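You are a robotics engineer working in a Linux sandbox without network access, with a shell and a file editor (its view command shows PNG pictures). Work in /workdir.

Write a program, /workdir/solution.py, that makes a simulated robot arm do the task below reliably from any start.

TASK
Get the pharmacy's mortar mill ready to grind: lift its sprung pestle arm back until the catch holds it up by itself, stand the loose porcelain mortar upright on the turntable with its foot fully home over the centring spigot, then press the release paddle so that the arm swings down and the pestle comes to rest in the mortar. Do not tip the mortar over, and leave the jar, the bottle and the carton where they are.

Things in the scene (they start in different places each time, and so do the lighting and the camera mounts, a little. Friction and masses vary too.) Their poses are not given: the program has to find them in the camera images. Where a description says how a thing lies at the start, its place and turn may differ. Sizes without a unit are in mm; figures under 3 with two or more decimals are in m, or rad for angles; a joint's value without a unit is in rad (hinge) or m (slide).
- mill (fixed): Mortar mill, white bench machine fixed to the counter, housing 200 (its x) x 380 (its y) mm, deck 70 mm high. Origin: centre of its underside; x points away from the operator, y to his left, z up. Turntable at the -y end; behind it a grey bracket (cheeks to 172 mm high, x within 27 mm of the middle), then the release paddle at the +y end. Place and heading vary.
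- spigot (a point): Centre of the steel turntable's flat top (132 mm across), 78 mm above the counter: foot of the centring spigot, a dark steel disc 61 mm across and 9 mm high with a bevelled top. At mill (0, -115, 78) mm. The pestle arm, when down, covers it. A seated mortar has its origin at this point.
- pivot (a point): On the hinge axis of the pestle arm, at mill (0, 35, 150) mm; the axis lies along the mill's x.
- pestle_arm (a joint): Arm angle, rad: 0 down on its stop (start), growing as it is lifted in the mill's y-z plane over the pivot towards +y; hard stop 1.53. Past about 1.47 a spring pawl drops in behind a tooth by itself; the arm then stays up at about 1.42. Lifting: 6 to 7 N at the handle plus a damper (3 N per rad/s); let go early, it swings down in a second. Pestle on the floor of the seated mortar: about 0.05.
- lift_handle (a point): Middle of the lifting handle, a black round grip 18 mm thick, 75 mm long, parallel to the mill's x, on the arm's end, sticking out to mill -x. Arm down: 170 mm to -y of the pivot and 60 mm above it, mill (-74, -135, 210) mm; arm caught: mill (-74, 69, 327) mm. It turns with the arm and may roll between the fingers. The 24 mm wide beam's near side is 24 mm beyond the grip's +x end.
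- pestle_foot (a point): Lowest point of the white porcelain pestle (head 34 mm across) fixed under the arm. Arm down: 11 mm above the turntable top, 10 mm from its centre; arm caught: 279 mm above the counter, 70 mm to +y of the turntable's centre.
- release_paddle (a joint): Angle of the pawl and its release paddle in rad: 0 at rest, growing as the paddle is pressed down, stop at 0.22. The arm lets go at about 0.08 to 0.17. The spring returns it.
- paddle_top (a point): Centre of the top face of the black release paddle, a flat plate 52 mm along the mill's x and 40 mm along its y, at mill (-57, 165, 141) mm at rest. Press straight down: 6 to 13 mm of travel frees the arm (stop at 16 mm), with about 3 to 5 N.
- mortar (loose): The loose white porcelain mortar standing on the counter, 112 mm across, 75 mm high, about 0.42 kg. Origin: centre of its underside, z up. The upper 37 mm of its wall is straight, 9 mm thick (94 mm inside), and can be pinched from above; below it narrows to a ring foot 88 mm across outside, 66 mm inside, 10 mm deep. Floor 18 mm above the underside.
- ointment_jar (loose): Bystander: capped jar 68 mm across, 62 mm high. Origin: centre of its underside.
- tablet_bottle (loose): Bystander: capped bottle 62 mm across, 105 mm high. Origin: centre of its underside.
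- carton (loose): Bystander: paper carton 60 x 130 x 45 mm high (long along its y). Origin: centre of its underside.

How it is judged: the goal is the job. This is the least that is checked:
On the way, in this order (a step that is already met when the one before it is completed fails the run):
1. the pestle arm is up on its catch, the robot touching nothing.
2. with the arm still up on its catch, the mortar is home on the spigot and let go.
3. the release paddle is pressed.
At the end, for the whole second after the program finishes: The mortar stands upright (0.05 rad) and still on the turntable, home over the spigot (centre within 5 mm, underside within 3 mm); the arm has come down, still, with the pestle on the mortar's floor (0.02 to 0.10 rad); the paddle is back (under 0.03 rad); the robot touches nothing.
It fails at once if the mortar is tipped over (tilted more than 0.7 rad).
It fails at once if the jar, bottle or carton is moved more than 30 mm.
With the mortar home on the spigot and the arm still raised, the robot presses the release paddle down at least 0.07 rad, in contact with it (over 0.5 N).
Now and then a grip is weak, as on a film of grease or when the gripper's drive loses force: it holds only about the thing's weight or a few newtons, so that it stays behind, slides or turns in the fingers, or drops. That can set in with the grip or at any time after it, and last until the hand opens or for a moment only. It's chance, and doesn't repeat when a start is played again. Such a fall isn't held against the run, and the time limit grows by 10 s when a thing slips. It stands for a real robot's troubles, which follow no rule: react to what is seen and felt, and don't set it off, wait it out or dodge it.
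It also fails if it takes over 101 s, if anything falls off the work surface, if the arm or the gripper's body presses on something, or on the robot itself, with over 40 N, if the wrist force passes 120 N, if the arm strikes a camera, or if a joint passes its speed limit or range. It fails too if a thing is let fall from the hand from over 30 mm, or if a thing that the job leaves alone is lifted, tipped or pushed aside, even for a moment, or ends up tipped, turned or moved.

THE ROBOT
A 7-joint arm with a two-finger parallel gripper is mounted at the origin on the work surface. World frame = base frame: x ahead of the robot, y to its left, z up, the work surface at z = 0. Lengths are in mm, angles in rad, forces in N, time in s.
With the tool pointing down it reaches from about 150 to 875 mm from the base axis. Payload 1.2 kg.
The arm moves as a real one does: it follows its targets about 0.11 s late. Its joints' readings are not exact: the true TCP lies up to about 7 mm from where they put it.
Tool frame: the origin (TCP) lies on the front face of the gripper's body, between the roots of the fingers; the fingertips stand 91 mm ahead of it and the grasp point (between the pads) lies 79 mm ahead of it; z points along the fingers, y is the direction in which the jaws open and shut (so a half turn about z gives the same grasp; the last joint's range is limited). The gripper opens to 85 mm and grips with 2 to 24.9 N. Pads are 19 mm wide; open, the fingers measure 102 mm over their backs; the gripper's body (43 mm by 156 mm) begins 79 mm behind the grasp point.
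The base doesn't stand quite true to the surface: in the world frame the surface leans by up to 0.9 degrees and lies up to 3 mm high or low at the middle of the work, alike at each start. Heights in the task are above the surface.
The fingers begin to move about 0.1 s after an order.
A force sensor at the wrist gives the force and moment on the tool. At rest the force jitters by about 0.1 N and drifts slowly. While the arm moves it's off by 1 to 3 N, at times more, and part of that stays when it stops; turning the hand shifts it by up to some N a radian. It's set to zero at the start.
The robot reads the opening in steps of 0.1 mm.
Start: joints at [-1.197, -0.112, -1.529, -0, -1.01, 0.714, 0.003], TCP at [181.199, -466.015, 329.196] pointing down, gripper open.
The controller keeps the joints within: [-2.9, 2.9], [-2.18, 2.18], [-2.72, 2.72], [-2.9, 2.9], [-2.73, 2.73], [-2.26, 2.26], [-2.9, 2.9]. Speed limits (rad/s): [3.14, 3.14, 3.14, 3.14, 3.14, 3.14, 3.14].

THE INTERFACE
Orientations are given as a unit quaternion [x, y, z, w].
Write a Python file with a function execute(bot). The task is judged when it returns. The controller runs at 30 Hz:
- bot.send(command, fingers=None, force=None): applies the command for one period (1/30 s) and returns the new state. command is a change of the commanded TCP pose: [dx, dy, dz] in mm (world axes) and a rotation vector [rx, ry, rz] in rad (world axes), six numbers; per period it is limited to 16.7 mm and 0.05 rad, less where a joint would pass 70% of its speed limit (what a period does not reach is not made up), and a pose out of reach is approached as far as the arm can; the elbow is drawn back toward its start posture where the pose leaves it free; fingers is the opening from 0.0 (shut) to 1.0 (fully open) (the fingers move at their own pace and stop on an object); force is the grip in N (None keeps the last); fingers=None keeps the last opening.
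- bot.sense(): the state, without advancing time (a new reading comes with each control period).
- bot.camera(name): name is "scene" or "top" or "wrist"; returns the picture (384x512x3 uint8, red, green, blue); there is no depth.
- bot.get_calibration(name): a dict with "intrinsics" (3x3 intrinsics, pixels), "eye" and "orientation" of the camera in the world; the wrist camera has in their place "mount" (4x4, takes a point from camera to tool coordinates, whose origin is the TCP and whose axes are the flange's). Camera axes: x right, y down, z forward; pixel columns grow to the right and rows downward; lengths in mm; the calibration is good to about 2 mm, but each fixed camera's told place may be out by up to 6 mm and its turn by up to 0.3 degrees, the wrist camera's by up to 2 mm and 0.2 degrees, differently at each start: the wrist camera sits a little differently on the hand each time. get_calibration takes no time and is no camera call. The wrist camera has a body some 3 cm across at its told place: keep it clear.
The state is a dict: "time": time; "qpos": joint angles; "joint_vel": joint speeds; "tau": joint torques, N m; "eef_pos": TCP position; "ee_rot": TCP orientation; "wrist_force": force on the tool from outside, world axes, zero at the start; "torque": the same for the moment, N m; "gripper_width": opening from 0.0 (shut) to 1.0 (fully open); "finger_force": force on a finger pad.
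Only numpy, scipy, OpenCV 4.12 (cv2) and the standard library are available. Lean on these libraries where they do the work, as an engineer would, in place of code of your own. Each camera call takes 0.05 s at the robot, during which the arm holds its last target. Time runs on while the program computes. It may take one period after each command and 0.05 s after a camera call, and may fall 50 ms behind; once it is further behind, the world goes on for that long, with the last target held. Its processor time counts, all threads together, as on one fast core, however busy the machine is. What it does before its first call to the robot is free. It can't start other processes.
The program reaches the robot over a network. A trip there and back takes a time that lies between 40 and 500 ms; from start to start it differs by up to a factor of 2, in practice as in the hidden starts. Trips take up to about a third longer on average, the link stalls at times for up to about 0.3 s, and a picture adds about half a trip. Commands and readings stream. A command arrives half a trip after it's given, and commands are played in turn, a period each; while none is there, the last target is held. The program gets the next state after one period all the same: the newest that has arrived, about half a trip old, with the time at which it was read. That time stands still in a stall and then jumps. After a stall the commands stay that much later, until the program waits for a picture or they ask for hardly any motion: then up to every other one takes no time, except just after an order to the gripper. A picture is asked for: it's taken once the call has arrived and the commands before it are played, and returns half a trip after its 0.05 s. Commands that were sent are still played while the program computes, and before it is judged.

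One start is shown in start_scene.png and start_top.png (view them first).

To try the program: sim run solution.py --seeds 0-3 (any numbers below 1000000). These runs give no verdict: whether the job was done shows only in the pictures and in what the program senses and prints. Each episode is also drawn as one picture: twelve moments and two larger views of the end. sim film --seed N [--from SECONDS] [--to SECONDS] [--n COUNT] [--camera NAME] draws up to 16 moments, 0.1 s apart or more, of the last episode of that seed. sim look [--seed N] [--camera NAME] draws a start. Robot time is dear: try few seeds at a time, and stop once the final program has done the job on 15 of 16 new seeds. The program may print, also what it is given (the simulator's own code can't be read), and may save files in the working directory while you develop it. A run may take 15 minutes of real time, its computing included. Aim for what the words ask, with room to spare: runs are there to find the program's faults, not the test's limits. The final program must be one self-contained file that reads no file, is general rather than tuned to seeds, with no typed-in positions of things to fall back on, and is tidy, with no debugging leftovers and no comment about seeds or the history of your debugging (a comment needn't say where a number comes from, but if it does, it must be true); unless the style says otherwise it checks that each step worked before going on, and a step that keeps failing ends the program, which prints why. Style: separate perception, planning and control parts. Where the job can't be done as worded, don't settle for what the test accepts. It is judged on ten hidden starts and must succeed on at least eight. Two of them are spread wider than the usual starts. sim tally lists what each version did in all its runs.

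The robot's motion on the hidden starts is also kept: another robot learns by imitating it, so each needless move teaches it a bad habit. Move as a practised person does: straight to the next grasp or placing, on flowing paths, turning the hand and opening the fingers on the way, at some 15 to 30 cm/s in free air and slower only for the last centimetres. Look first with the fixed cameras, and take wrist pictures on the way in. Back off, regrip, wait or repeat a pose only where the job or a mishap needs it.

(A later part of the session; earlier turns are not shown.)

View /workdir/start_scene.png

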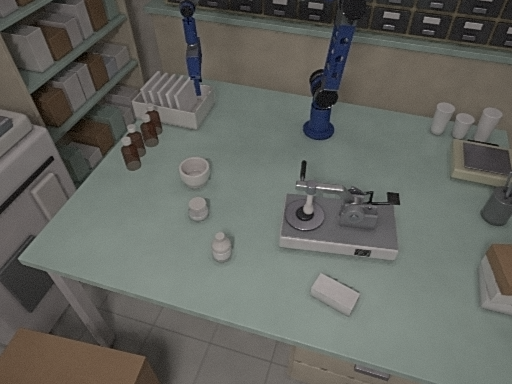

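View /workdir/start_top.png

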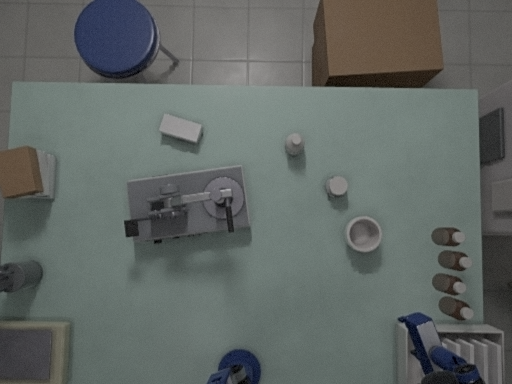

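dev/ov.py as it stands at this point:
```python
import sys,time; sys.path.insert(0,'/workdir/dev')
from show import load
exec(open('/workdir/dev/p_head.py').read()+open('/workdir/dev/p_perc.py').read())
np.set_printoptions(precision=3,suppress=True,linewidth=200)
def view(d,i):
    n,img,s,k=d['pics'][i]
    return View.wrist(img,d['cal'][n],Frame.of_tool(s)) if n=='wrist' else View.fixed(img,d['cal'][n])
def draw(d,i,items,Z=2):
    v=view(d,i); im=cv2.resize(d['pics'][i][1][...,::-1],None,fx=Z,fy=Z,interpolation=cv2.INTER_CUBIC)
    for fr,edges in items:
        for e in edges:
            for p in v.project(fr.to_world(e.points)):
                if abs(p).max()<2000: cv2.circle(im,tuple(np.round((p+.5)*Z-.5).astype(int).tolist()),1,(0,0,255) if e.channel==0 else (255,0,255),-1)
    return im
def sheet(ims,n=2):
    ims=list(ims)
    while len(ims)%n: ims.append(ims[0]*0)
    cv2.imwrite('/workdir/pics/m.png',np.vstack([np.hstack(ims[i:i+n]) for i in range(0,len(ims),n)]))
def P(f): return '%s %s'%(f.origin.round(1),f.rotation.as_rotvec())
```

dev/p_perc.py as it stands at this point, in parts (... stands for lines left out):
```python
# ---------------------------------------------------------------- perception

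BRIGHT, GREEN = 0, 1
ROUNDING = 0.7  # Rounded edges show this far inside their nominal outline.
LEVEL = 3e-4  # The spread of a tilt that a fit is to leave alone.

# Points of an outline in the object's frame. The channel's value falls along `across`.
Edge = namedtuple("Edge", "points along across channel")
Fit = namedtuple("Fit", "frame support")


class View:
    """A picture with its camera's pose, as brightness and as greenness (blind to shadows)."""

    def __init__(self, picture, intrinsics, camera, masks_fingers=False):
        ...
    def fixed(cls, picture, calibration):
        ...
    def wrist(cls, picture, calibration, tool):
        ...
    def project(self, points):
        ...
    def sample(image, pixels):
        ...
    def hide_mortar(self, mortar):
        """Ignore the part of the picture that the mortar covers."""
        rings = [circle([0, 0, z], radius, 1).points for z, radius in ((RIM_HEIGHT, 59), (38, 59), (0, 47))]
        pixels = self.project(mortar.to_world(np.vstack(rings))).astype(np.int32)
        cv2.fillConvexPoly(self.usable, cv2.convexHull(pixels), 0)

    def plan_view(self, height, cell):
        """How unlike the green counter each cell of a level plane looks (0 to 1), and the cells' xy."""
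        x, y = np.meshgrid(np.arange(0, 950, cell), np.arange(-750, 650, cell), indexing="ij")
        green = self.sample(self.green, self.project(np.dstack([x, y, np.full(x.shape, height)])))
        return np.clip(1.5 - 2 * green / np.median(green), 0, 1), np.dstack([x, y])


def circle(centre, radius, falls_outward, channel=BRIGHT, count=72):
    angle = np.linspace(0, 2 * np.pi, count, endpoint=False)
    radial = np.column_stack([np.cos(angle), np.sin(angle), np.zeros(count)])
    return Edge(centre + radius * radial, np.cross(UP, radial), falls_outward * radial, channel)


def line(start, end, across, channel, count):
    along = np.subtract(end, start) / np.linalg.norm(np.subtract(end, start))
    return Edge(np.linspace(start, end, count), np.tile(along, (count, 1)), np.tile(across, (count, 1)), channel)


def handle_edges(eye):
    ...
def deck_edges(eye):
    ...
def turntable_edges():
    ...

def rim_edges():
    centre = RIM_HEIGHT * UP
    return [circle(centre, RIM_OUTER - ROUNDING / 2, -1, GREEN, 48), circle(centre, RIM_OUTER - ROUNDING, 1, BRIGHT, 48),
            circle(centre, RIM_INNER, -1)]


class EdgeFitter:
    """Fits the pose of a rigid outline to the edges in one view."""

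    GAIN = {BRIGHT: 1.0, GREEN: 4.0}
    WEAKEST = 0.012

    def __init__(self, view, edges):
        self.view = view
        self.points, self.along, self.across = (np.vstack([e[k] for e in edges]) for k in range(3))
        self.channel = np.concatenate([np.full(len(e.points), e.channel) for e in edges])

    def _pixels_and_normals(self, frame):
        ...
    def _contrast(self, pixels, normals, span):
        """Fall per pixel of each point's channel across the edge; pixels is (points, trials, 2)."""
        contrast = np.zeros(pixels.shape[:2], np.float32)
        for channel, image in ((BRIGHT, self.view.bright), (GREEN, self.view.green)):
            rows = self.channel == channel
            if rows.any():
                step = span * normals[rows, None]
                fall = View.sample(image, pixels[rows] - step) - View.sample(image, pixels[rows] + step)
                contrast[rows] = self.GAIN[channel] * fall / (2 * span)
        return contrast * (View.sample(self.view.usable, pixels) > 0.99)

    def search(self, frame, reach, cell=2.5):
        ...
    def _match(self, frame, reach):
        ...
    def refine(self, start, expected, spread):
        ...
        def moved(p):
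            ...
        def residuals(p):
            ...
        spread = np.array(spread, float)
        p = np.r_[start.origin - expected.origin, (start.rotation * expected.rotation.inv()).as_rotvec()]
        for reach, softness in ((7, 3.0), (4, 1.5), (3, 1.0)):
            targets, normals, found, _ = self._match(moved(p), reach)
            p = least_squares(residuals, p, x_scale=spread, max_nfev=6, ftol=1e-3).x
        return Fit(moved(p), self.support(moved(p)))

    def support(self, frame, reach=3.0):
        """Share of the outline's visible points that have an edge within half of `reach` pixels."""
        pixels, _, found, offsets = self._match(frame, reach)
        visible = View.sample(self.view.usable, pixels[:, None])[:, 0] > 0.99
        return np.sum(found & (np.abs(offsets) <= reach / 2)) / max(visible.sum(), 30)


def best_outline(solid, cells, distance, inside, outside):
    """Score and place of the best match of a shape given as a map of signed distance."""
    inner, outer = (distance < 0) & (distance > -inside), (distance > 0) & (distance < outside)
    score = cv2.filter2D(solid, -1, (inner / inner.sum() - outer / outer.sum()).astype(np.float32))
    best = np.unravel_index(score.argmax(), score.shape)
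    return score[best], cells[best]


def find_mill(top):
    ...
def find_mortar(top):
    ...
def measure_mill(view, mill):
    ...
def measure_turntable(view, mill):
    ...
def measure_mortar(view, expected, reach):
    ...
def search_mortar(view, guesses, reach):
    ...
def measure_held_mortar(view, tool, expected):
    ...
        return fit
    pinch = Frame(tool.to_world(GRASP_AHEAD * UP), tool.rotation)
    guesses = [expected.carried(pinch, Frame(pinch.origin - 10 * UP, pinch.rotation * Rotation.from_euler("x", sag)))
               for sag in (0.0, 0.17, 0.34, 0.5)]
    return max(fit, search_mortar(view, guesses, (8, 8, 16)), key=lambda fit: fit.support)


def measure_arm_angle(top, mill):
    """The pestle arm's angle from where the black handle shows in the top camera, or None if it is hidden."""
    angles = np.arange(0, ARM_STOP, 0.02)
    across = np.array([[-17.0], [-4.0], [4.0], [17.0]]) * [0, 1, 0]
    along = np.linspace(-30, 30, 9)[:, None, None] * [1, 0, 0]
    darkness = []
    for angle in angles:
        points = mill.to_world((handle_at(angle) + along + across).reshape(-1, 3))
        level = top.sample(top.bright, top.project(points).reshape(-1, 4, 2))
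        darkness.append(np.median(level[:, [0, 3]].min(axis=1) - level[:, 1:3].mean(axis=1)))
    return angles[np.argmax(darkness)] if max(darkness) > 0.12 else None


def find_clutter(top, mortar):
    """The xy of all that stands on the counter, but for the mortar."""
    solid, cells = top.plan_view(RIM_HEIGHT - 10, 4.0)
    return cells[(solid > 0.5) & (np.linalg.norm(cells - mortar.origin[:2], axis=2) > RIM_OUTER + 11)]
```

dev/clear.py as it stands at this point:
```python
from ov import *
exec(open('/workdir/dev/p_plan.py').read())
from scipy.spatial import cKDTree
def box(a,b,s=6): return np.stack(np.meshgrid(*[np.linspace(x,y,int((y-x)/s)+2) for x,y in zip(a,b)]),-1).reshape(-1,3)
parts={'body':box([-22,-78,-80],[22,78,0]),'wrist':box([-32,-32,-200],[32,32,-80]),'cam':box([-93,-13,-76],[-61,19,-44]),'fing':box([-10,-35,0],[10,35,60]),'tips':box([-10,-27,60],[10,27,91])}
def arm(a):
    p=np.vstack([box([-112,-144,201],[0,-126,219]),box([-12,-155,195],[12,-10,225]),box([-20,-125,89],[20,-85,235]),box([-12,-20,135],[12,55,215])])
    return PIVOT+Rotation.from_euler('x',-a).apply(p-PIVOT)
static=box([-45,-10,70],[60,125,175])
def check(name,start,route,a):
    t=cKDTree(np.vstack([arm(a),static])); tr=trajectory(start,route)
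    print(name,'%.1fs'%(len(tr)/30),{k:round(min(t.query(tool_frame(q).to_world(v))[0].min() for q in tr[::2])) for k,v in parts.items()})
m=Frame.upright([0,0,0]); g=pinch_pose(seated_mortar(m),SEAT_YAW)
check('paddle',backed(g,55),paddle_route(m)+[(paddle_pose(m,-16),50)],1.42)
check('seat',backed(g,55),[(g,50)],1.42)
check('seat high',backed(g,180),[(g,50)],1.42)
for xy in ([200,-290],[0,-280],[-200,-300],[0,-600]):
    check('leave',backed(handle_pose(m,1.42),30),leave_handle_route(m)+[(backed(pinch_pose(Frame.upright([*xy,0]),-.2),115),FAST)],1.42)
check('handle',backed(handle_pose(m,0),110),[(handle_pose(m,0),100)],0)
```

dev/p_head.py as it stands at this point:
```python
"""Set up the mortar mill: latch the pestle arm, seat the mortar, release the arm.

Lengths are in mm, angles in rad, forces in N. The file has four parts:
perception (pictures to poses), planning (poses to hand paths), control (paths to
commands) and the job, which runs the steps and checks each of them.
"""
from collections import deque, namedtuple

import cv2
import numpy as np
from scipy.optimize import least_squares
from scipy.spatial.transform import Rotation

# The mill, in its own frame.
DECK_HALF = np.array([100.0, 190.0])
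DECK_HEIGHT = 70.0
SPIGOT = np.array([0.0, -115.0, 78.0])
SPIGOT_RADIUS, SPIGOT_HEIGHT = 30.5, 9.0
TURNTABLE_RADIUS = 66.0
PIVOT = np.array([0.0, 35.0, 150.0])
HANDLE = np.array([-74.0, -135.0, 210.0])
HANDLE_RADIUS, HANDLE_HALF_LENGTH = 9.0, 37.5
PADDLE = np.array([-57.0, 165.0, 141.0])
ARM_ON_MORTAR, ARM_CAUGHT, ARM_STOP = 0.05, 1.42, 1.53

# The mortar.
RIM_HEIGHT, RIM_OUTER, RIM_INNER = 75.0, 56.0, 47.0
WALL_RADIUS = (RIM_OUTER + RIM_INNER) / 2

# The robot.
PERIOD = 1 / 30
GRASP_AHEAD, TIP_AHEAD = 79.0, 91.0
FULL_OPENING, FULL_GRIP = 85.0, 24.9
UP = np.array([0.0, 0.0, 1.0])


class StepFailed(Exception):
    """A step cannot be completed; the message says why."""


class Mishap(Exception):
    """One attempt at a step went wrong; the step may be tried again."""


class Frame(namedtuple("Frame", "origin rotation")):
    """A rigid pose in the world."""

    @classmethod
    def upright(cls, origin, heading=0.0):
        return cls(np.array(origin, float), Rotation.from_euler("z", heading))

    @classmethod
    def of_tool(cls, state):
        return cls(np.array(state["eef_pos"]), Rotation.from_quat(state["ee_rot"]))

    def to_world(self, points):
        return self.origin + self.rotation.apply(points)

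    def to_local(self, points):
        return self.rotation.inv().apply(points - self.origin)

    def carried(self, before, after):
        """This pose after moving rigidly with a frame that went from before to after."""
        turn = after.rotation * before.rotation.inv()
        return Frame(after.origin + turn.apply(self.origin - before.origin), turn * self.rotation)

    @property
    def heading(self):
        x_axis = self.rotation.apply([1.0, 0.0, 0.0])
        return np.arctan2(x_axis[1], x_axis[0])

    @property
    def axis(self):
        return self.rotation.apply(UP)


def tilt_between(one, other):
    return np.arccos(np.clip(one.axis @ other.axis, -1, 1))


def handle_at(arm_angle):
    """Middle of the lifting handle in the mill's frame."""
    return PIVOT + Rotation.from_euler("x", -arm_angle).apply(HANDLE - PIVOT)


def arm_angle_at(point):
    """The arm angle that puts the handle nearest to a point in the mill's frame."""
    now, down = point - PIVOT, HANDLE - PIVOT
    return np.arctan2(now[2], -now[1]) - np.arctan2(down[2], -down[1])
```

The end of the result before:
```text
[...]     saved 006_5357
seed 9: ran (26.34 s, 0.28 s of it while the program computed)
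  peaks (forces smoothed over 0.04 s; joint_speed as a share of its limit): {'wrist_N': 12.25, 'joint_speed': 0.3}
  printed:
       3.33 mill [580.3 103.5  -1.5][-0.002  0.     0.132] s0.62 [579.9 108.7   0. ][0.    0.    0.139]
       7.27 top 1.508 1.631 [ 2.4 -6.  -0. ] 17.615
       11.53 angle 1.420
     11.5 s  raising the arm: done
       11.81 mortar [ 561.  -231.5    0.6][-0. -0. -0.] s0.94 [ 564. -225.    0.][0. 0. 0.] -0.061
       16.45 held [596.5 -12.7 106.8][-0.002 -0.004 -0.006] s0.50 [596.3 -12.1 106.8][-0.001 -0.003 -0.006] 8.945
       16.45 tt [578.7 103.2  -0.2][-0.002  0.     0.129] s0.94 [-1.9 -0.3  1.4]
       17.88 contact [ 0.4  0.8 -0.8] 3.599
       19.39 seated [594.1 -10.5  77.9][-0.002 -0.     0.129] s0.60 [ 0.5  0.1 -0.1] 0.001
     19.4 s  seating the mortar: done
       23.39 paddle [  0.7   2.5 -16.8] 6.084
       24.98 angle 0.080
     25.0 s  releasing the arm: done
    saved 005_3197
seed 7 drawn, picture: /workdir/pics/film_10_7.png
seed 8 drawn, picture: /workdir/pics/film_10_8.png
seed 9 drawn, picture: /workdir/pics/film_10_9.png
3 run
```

```bash
cd /workdir; cat > dev/o6.py <<'E'
from ov import *
ims=[]
for k in (5,6,7):
    d=load(k); m0=find_mill(view(d,0)); m1=measure_mill(view(d,1),m0).frame
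    for i,z in ((4,29),(5,0)):
        v=view(d,i); f=measure_mortar(v,Frame(m1.to_world(SPIGOT+z*UP),m1.rotation),(10,10,10)); print(P(f.frame),f.support)
        ims.append(draw(d,i,[(f.frame,rim_edges())],2)[168:,:650])
    v=view(d,2); c=v.project(m0.to_world(PIVOT)).astype(int)
    ims.append(cv2.resize(d['pics'][2][1][c[1]-60:c[1]+60,c[0]-70:c[0]+60,::-1],(650,600),interpolation=cv2.INTER_CUBIC))
sheet(ims,3)
E
cd dev; python3 o6.py
```

View /workdir/pics/m.png

```text
[596.2 -12.7 106.7] [-0.003 -0.     0.132] 0.46601941747572817
[594.1 -10.5  78. ] [-0.002  0.     0.132] 0.6122448979591837
[565.3  83.5 107.6] [-0.002  0.     0.133] 0.5670103092783505
[568.4  82.9  77.7] [-0.002 -0.001  0.133] 0.7103448275862069
[554.4  69.1 105.6] [-0.002 -0.    -0.137] 0.7403846153846154
[551.2  71.8  78.2] [-0.001 -0.    -0.137] 0.8493150684931506
```

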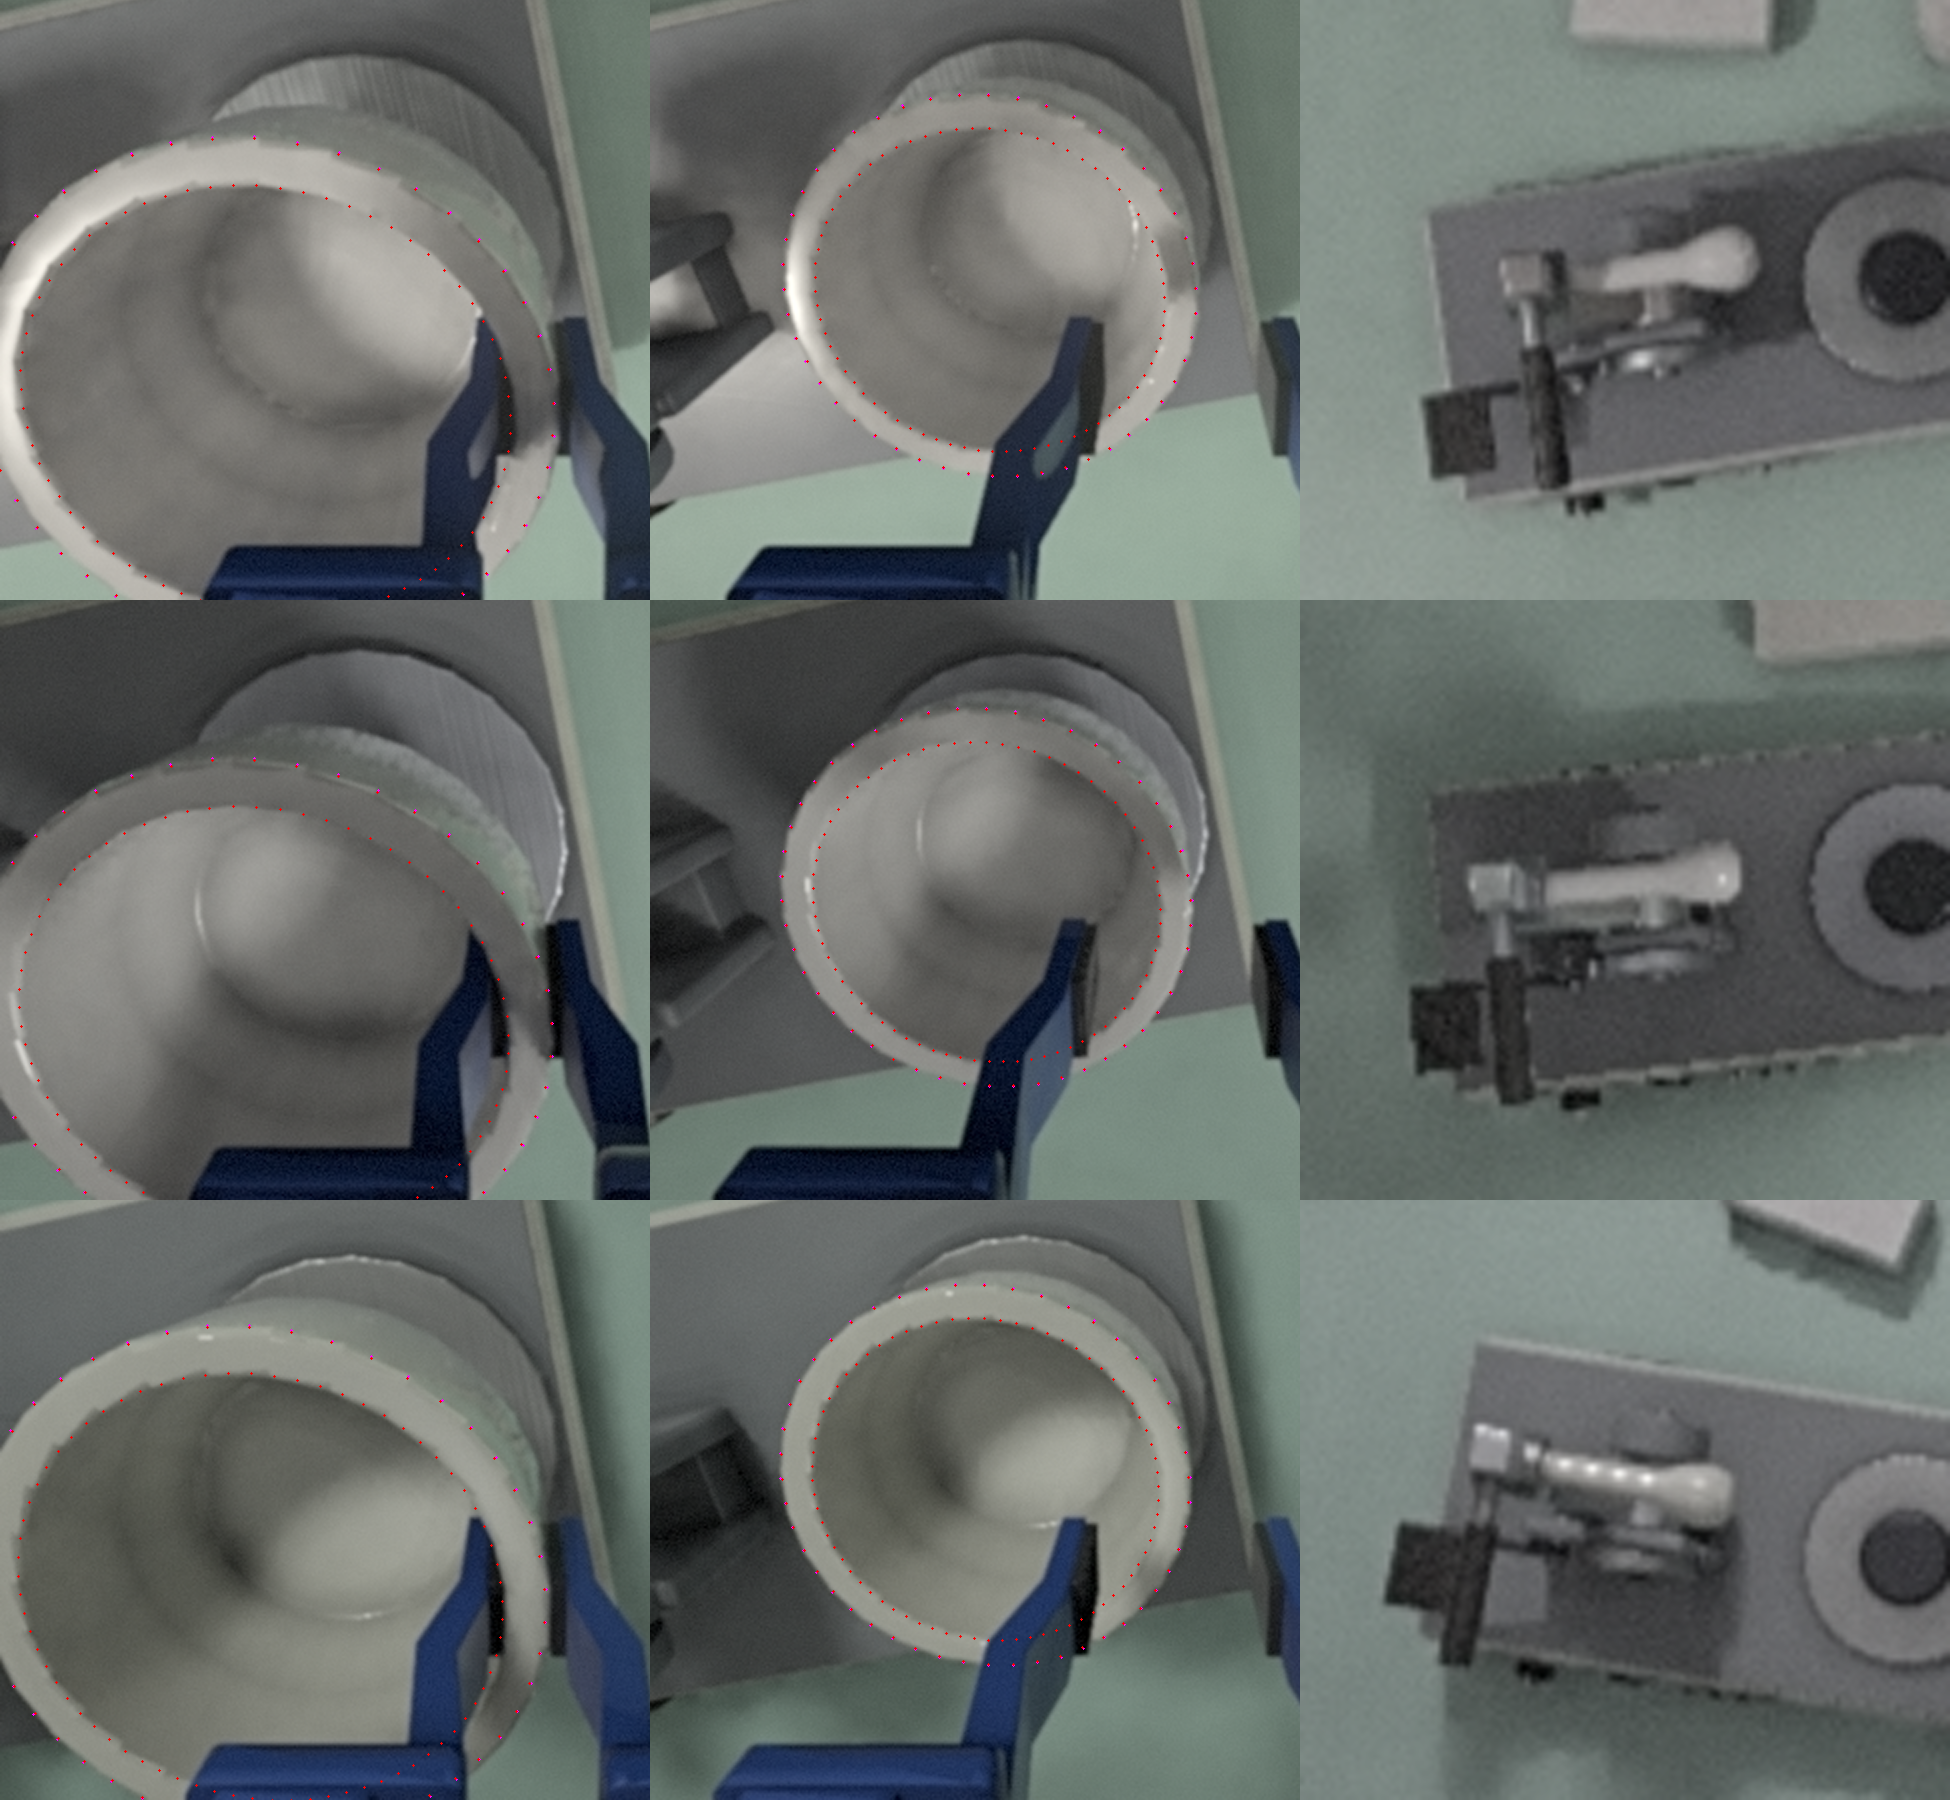

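```bash
cd /workdir; python3 - <<'E'
s=open('dev/p_perc.py').read()
s=s.replace("BRIGHT, GREEN = 0, 1\n","BRIGHT, GREEN, PORCELAIN = range(3)\n")
s=s.replace('''# Points of an outline in the object's frame. The channel's value falls along `across`.
Edge = namedtuple("Edge", "points along across channel")''','''# Points of an outline in the object's frame. Along `across` the picture gets darker (BRIGHT), less
# green (GREEN), or leaves the mortar's rim (PORCELAIN), which may look darker, greener or, in shadow, lighter.
Edge = namedtuple("Edge", "points along across kind")''')
s=s.replace("def circle(centre, radius, falls_outward, channel=BRIGHT, count=72):","def circle(centre, radius, outward=1, kind=BRIGHT, count=72):").replace("falls_outward * radial, channel)","outward * radial, kind)")
s=s.replace("def line(start, end, across, channel, count)","def line(start, end, across, kind, count)").replace("(count, 1)), channel)","(count, 1)), kind)").replace("circle([0, 0, z], radius, 1)","circle([0, 0, z], radius)")
i=s.index("    return [circle(centre, RIM_OUTER"); j=s.index("class EdgeFitter")
s=s[:i]+"    return [circle(centre, RIM_OUTER - ROUNDING, 1, PORCELAIN), circle(centre, RIM_INNER, -1, PORCELAIN)]\n\n\n"+s[j:]
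s=s.replace("    GAIN = {BRIGHT: 1.0, GREEN: 4.0}\n","    GREEN_GAIN = 4.0\n")
s=s.replace("self.channel = np.concatenate([np.full(len(e.points), e.channel) for e in edges])","self.kind = np.concatenate([np.full(len(e.points), e.kind) for e in edges])[:, None]")
i=s.index('        """Fall per pixel'); j=s.index("        return contrast *")
s=s[:i]+'''        """Contrast per pixel across the edge at trial places; pixels is (points, trials, 2)."""
        before, after = ((pixels + s * span * normals[:, None]).astype(np.float32) for s in (-1, 1))
        darker, greyer = ((View.sample(image, before) - View.sample(image, after)) / (2 * span)
                          for image in (self.view.bright, self.view.green))
        greyer *= self.GREEN_GAIN
        off_rim = np.maximum(np.maximum(darker, -0.7 * darker), -greyer)
        contrast = np.choose(self.kind, [darker, greyer, off_rim])
'''+s[j:]
s=s.replace('''    def support(self, frame, reach=3.0):
        """Share of the outline's visible points that have an edge within half of `reach` pixels."""
        pixels, _, found, offsets = self._match(frame, reach)
        visible = View.sample(self.view.usable, pixels[:, None])[:, 0] > 0.99
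        return np.sum(found & (np.abs(offsets) <= reach / 2)) / max(visible.sum(), 30)''','''    def support(self, frame):
        """Share of the outline's visible points that have an edge within two pixels."""
        pixels, _, found, offsets = self._match(frame, 4.0)
        visible = View.sample(self.view.usable, pixels[:, None])[:, 0] > 0.99
        return np.sum(found & (np.abs(offsets) <= 2)) / max(visible.sum(), 30)''')
s=s.replace("        darkness.append(np.median(level[:, [0, 3]].min(axis=1) - level[:, 1:3].mean(axis=1)))","""        contrast = level[:, [0, 3]].min(axis=1) - level[:, 1:3].mean(axis=1)
        darkness.append(np.sort(contrast)[-4:].mean())  # Part of it may lie before the black paddle.""")
s=s.replace("along = np.linspace(-30, 30, 9)","along = np.linspace(-34, 26, 10)").replace("np.array([[-17.0], [-4.0], [4.0], [17.0]])","np.array([[-15.0], [-4.0], [4.0], [15.0]])")
open('dev/p_perc.py','w').write(s)
E
sed -i 's/e.channel/e.kind/' dev/ov.py
cat > dev/o7.py <<'E'
from ov import *
import glob
src=open('/workdir/dev/p_perc.py').read(); i=src.index('def measure_arm_angle'); j=src.index('def find_clutter')
exec(src[i:j].replace('measure_arm_angle','dk').replace('return angles[','return np.array(darkness) #'))
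for k in map(int,sys.argv[1:]):
    d=load(k); m0=find_mill(view(d,0)); o=''
    for i,p in enumerate(d['pics']):
        if p[0]=='top':
            x=dk(view(d,i),m0); o+=' | %.2f lo %.2f mid %.2f hi %.2f'%(x.argmax()*.02,x[:10].max(),x[20:55].max(),x[60:].max())
    print(k,o)
    f1=measure_mill(view(d,1),m0); m1=f1.frame; o='   mill %.2f'%f1.support
    f=measure_mortar(view(d,3),find_mortar(view(d,0)),(22,22,10)); o+=' mortar %s %.2f'%(f.frame.origin.round(1),f.support)
    for i in (4,6 if k==1 else 5):
        v=view(d,i); f=measure_mortar(v,Frame(m1.to_world(SPIGOT+(27 if i==4 else 0)*UP),m1.rotation),(10,10,10)); o+=' | %s %.3f %.2f'%(f.frame.origin.round(1),tilt_between(f.frame,m1),f.support)
        t=time.process_time(); w=measure_mortar(v,Frame(m1.to_world(SPIGOT+[60,60,-40]),m1.rotation),(10,10,10)); o+=' wrong %.2f'%w.support
    t=time.process_time(); s=search_mortar(view(d,3),[Frame.upright([*find_mortar(view(d,0)).origin[:2]+[60,-80],h]) for h in (0,78)],(130,130,0))
    print(o,'search',s.frame.origin.round(0),round(s.support,2),round(time.process_time()-t,2))
E
cd dev; python3 o7.py 1 2 3 4 5 6 7
```

```text
1  | 0.02 lo 0.68 mid 0.06 hi 0.24 | 1.46 lo 0.00 mid 0.06 hi 0.65
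   mill 0.75 mortar [ 663.3 -222.2    2.5] 0.97 | [538.1 -10.7 101. ] 0.001 0.71 wrong 0.18 | [539.3  -8.4  79.1] 0.001 0.82 wrong 0.16 search [ 663. -222.    2.] 0.97 0.24
2  | 0.04 lo 0.40 mid 0.06 hi 0.15 | 1.46 lo 0.02 mid 0.03 hi 0.48 | 0.10 lo 0.40 mid 0.04 hi 0.14
   mill 0.74 mortar [ 577.1 -266.5    2.3] 0.93 | [541.8 -15.8 103.3] 0.001 0.78 wrong 0.15 | [543.2 -15.1  79.5] 0.001 0.91 wrong 0.22 search [ 577. -266.    2.] 0.93 0.24
3  | 0.02 lo 0.49 mid 0.02 hi 0.18 | 1.46 lo 0.02 mid 0.03 hi 0.38 | 0.08 lo 0.47 mid 0.05 hi 0.19
   mill 0.83 mortar [ 567.3 -178.2    0.8] 0.98 | [523.8  -4.8  99.6] 0.001 0.72 wrong 0.11 | [522.3  -4.2  77.7] 0.001 0.90 wrong 0.16 search [ 567. -178.    1.] 0.98 0.25
4  | 0.02 lo 0.59 mid 0.03 hi 0.09 | 1.44 lo 0.04 mid 0.03 hi 0.47 | 0.08 lo 0.58 mid 0.06 hi 0.10
   mill 0.74 mortar [ 564.1 -411.9    2.8] 0.98 | [586.7  85.4 103. ] 0.001 0.77 wrong 0.16 | [585.5  82.   78. ] 0.000 0.97 wrong 0.22 search [ 564. -412.    3.] 0.98 0.22
5  | 0.04 lo 0.52 mid 0.02 hi 0.15 | 1.44 lo 0.03 mid 0.02 hi 0.44 | 0.08 lo 0.48 mid 0.04 hi 0.15
   mill 0.70 mortar [ 561.2 -231.6    1.3] 0.95 | [596.5 -13.3 107.2] 0.001 0.71 wrong 0.20 | [594.2 -10.8  78.2] 0.001 0.78 wrong 0.34 search [ 561. -232.    1.] 0.95 0.25
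6  | 0.04 lo 0.55 mid 0.06 hi 0.09 | 1.46 lo 0.02 mid 0.06 hi 0.29 | 0.08 lo 0.62 mid 0.06 hi 0.11
   mill 0.73 mortar [ 358.4 -449.5    1.9] 0.95 | [565.4  83.4 107.8] 0.001 0.84 wrong 0.13 | [568.6  82.8  78. ] 0.001 0.90 wrong 0.22 search [ 358. -449.    2.] 0.95 0.23
7  | 0.06 lo 0.55 mid 0.06 hi 0.19 | 1.46 lo 0.02 mid 0.05 hi 0.37 | 0.10 lo 0.44 mid 0.05 hi 0.19
   mill 0.68 mortar [ 619.9 -195.3    1.9] 0.96 | [554.5  68.9 105.9] 0.001 0.81 wrong 0.15 | [551.3  71.5  78.6] 0.001 0.91 wrong 0.17 search [ 620. -195.    2.] 0.96 0.24
```

```bash
cd /workdir; sed -i 's/if max(darkness) > 0.12 else/if max(darkness) > 0.25 else/' dev/p_perc.py
for s in $(seq 27 90); do p=$(sim look --seed $s --camera top | awk '{print $2}'); mv $p looks/top$s.png; done
cat > dev/o8.py <<'E'
from ov import *
exec(open('/workdir/dev/p_plan.py').read())
cal=load(0)['cal']['top']; rows=[]; ims=[]
for s in range(3,91):
    im=cv2.imread(f'/workdir/looks/top{s}.png'); v=View.fixed(im[...,::-1],cal); m=find_mill(v); mo=find_mortar(v)
    solid,cells=v.plan_view(67,3.); dist=np.hypot(*np.mgrid[-26:27,-26:27]*3.)-57
    sc,pl=best_outline(solid,cells,dist,18,16); so=solid.copy(); so[np.linalg.norm(cells-pl,axis=2)<65]=0; sc2,pl2=best_outline(so,cells,dist,18,16)
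    cl=find_clutter(v,mo); yaw=choose_pinch_yaw(mo,m,cl); loc=m.to_local(mo.origin)
    rows.append([*m.origin[:2],m.heading,*mo.origin[:2],*loc[:2],sc,sc2,yaw-m.heading,measure_arm_angle(v,m),np.linalg.norm(cl-mo.origin[:2],axis=1).min()-56])
    if abs(yaw-m.heading+.2)>.01:
        p=pinch_pose(mo,yaw); c=v.project(mo.to_world(75*UP)).astype(int); im=cv2.resize(im,None,fx=3,fy=3)
        for r in (-18,18,36): cv2.circle(im,tuple((v.project(p[:3]+r*np.array([np.sin(yaw),-np.cos(yaw),0]))*3+1).astype(int).tolist()),6,(0,0,255),-1)
        cv2.putText(im,'%d %.1f'%(s,yaw-m.heading),(c[0]*3-150,c[1]*3-130),0,.8,(0,0,0),2)
        ims.append(im[c[1]*3-160:c[1]*3+160,c[0]*3-160:c[0]*3+160])
r=np.array(rows); print(r.min(0)); print(r.max(0)); print(len(ims)); sheet(ims[:24],6)
E
cd dev; python3 o8.py
```

View /workdir/pics/m.png

```text
Traceback (most recent call last):
  File "/workdir/dev/o8.py", line 15, in <module>
    r=np.array(rows); print(r.min(0)); print(r.max(0)); print(len(ims)); sheet(ims[:24],6)
                            ~~~~~^^^
TypeError: '<=' not supported between instances of 'float' and 'NoneType'
```

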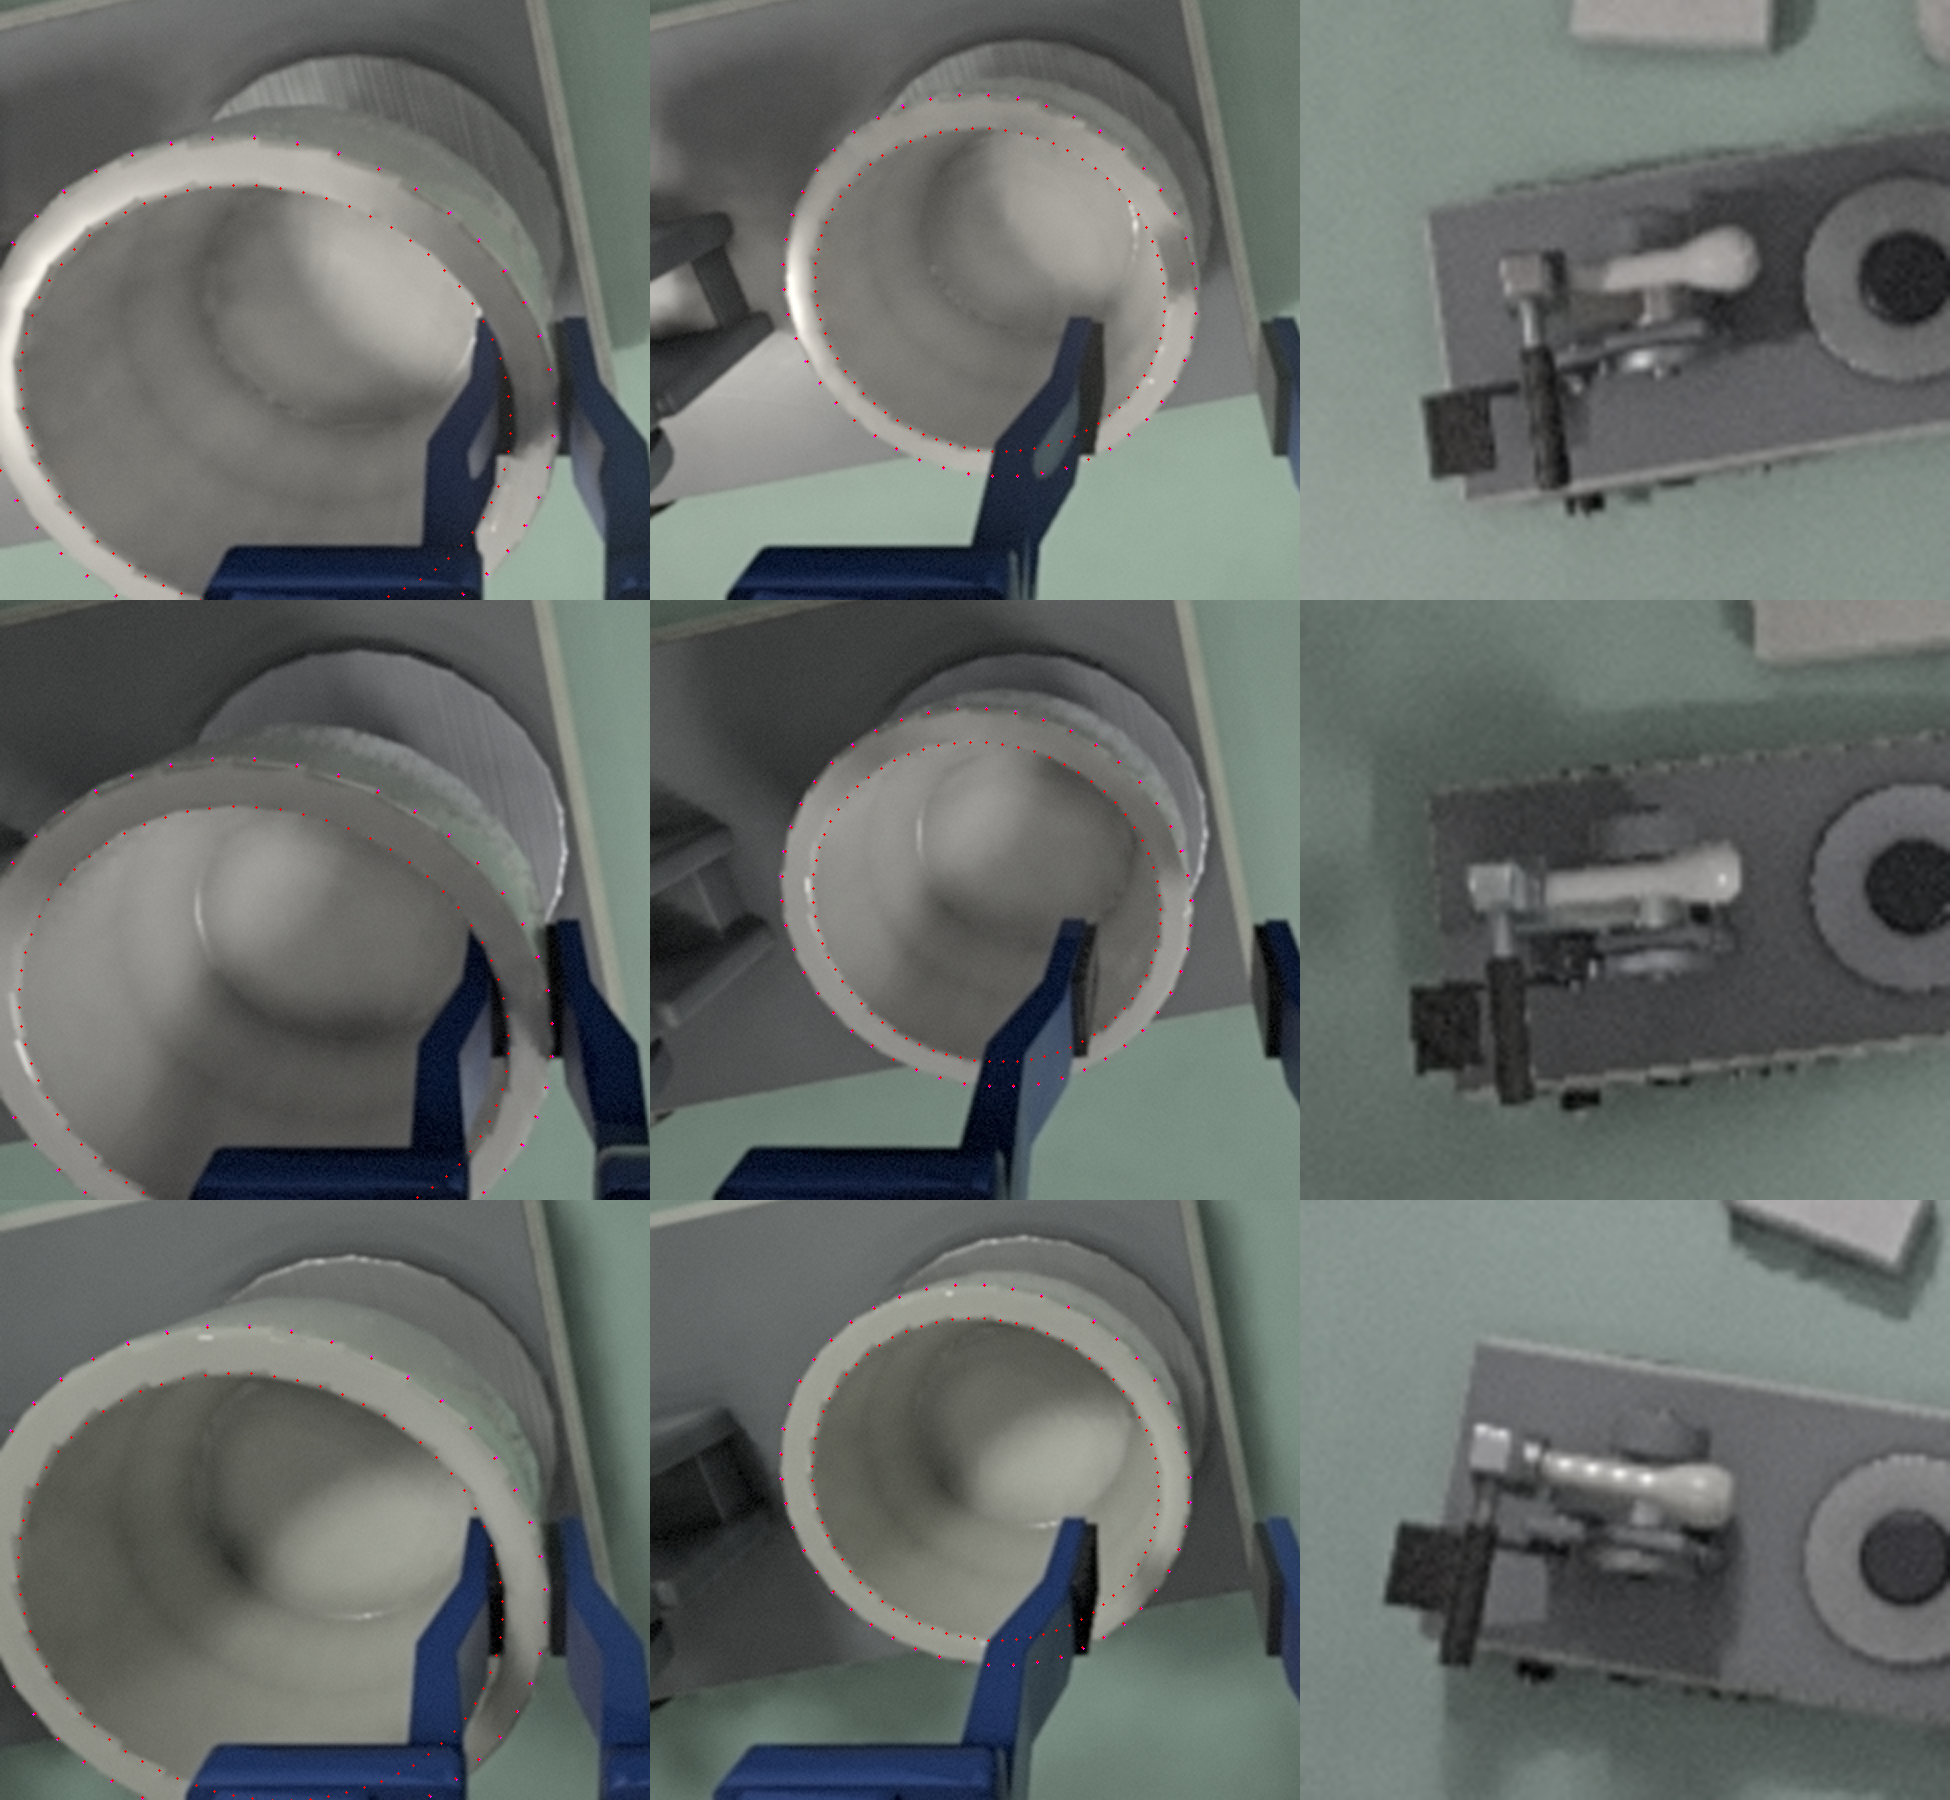

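```bash
cd /workdir/dev; sed -i 's/^r=np.array(rows);/r=np.array(rows,float); print(np.where(np.isnan(r[:,10]))[0]+3, r[np.isnan(r[:,10])]); print(np.sort(r[:,7])[:5],np.sort(r[:,8])[-5:]);/; s/r.min(0)/np.nanmin(r,0)/; s/r.max(0)/np.nanmax(r,0)/' o8.py; python3 o8.py
```

View /workdir/pics/m.png

```text
[ 8 21 36 79] [[   0.     640.      -1.571  354.    -426.    1066.     354.       0.887    0.535   -0.2        nan  109.082]
 [ 560.147  159.571   -0.194  450.    -249.     -29.431 -422.133    0.884    0.424   -0.2        nan   58.004]
 [   0.     640.      -1.571  594.    -384.    1024.     594.       0.879    0.428   -0.1        nan   31.864]
 [ 579.656   61.529   -0.257  492.    -294.       5.643 -366.132    0.865    0.421    0.1        nan   34.51 ]]
[0.808 0.816 0.82  0.84  0.843] [0.549 0.563 0.577 0.585 0.586]
[   0.      42.533   -1.571  354.    -477.    -255.064 -631.498    0.808    0.378   -0.8      0.      21.078]
[ 611.442  640.       0.255  693.    -129.    1066.     594.       0.904    0.586    0.3      0.22   189.937]
12
```

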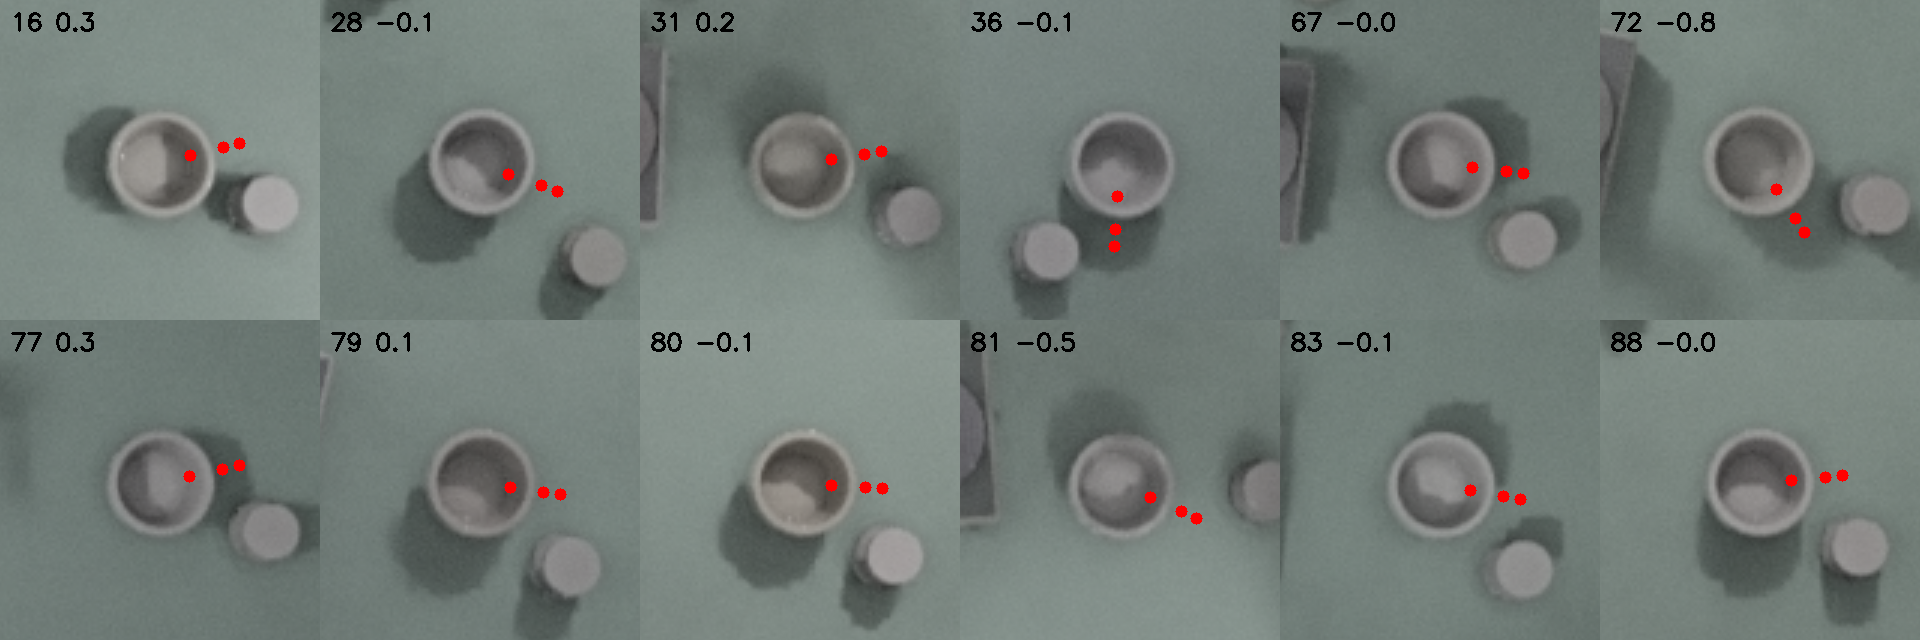

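```bash
cd /workdir/dev; python3 - <<'E'
s=open('p_perc.py').read()
s=s.replace('''    score = cv2.filter2D(solid, -1, (inner / inner.sum() - outer / outer.sum()).astype(np.float32))
''','''    kernel = (inner / inner.sum() - outer / outer.sum()).astype(np.float32)
    score = cv2.filter2D(solid, -1, kernel, borderType=cv2.BORDER_REPLICATE)
    score[np.linalg.norm(cells, axis=2) > REACH] = 0
''')
open('p_perc.py','w').write(s)
s=open('p_head.py').read()
s=s.replace("PERIOD = 1 / 30\n","PERIOD = 1 / 30\nREACH = 875.0\n")
open('p_head.py','w').write(s)
E
cat > o9.py <<'E'
from ov import *
src=open('/workdir/dev/p_perc.py').read(); i=src.index('def measure_arm_angle'); j=src.index('def find_clutter')
exec(src[i:j].replace('measure_arm_angle','dk').replace('return angles[','return np.array(darkness) #'))
cal=load(0)['cal']['top']; rows=[]; ims=[]
x,y=np.mgrid[-25:26,-25:26]*10.
for s in range(3,91):
    im=cv2.imread(f'/workdir/looks/top{s}.png'); v=View.fixed(im[...,::-1],cal); m=find_mill(v); d=dk(v,m)
    solid,cells=v.plan_view(70,10.)
    def sc(so,h):
        c,s_=np.cos(h),np.sin(h); return best_outline(so,cells,np.maximum(abs(c*x+s_*y)-100,abs(c*y-s_*x)-190),30,30)[0]
    so=solid.copy(); so[np.linalg.norm(cells-m.origin[:2],axis=2)<230]=0
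    rows.append([*m.origin[:2],m.heading,sc(solid,m.heading),max(sc(so,h) for h in np.arange(-1.57,1.57,.14)),d[:12].max(),d[:12].argmax()*.02,d[20:55].max(),d[60:].max()])
    if d[:12].max()<.33 or d[:12].argmax()>7:
        print(s,np.array(rows[-1])); c=v.project(m.to_world(HANDLE)).astype(int); ims.append(cv2.resize(im[c[1]-50:c[1]+30,c[0]-40:c[0]+40],None,fx=4,fy=4))
r=np.array(rows); print(r.min(0)); print(r.max(0)); sheet(ims,5)
E
python3 o9.py
```

View /workdir/pics/m.png

```text
4 [571.967 103.108  -0.23    0.809   0.343   0.471   0.18    0.07    0.191]
21 [560.147 159.571  -0.194   0.872   0.288   0.246   0.      0.037   0.094]
28 [563.773 149.227  -0.246   0.758   0.338   0.596   0.16    0.119   0.178]
36 [553.605 134.029  -0.072   0.818   0.314   0.292   0.      0.055   0.161]
58 [535.352 138.746  -0.167   0.796   0.337   0.459   0.22    0.037   0.171]
68 [540.119 142.544   0.087   0.839   0.344   0.441   0.16    0.053   0.124]
69 [573.351 121.549   0.106   0.823   0.346   0.296   0.06    0.064   0.043]
72 [559.567  45.023  -0.219   0.874   0.393   0.305   0.06    0.029   0.125]
79 [579.656  61.529  -0.257   0.83    0.335   0.239   0.06    0.066   0.124]
[524.252  42.533  -0.264   0.634   0.254   0.239   0.      0.024   0.02 ]
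[611.442 207.273   0.255   0.895   0.509   0.743   0.22    0.131   0.247]
```

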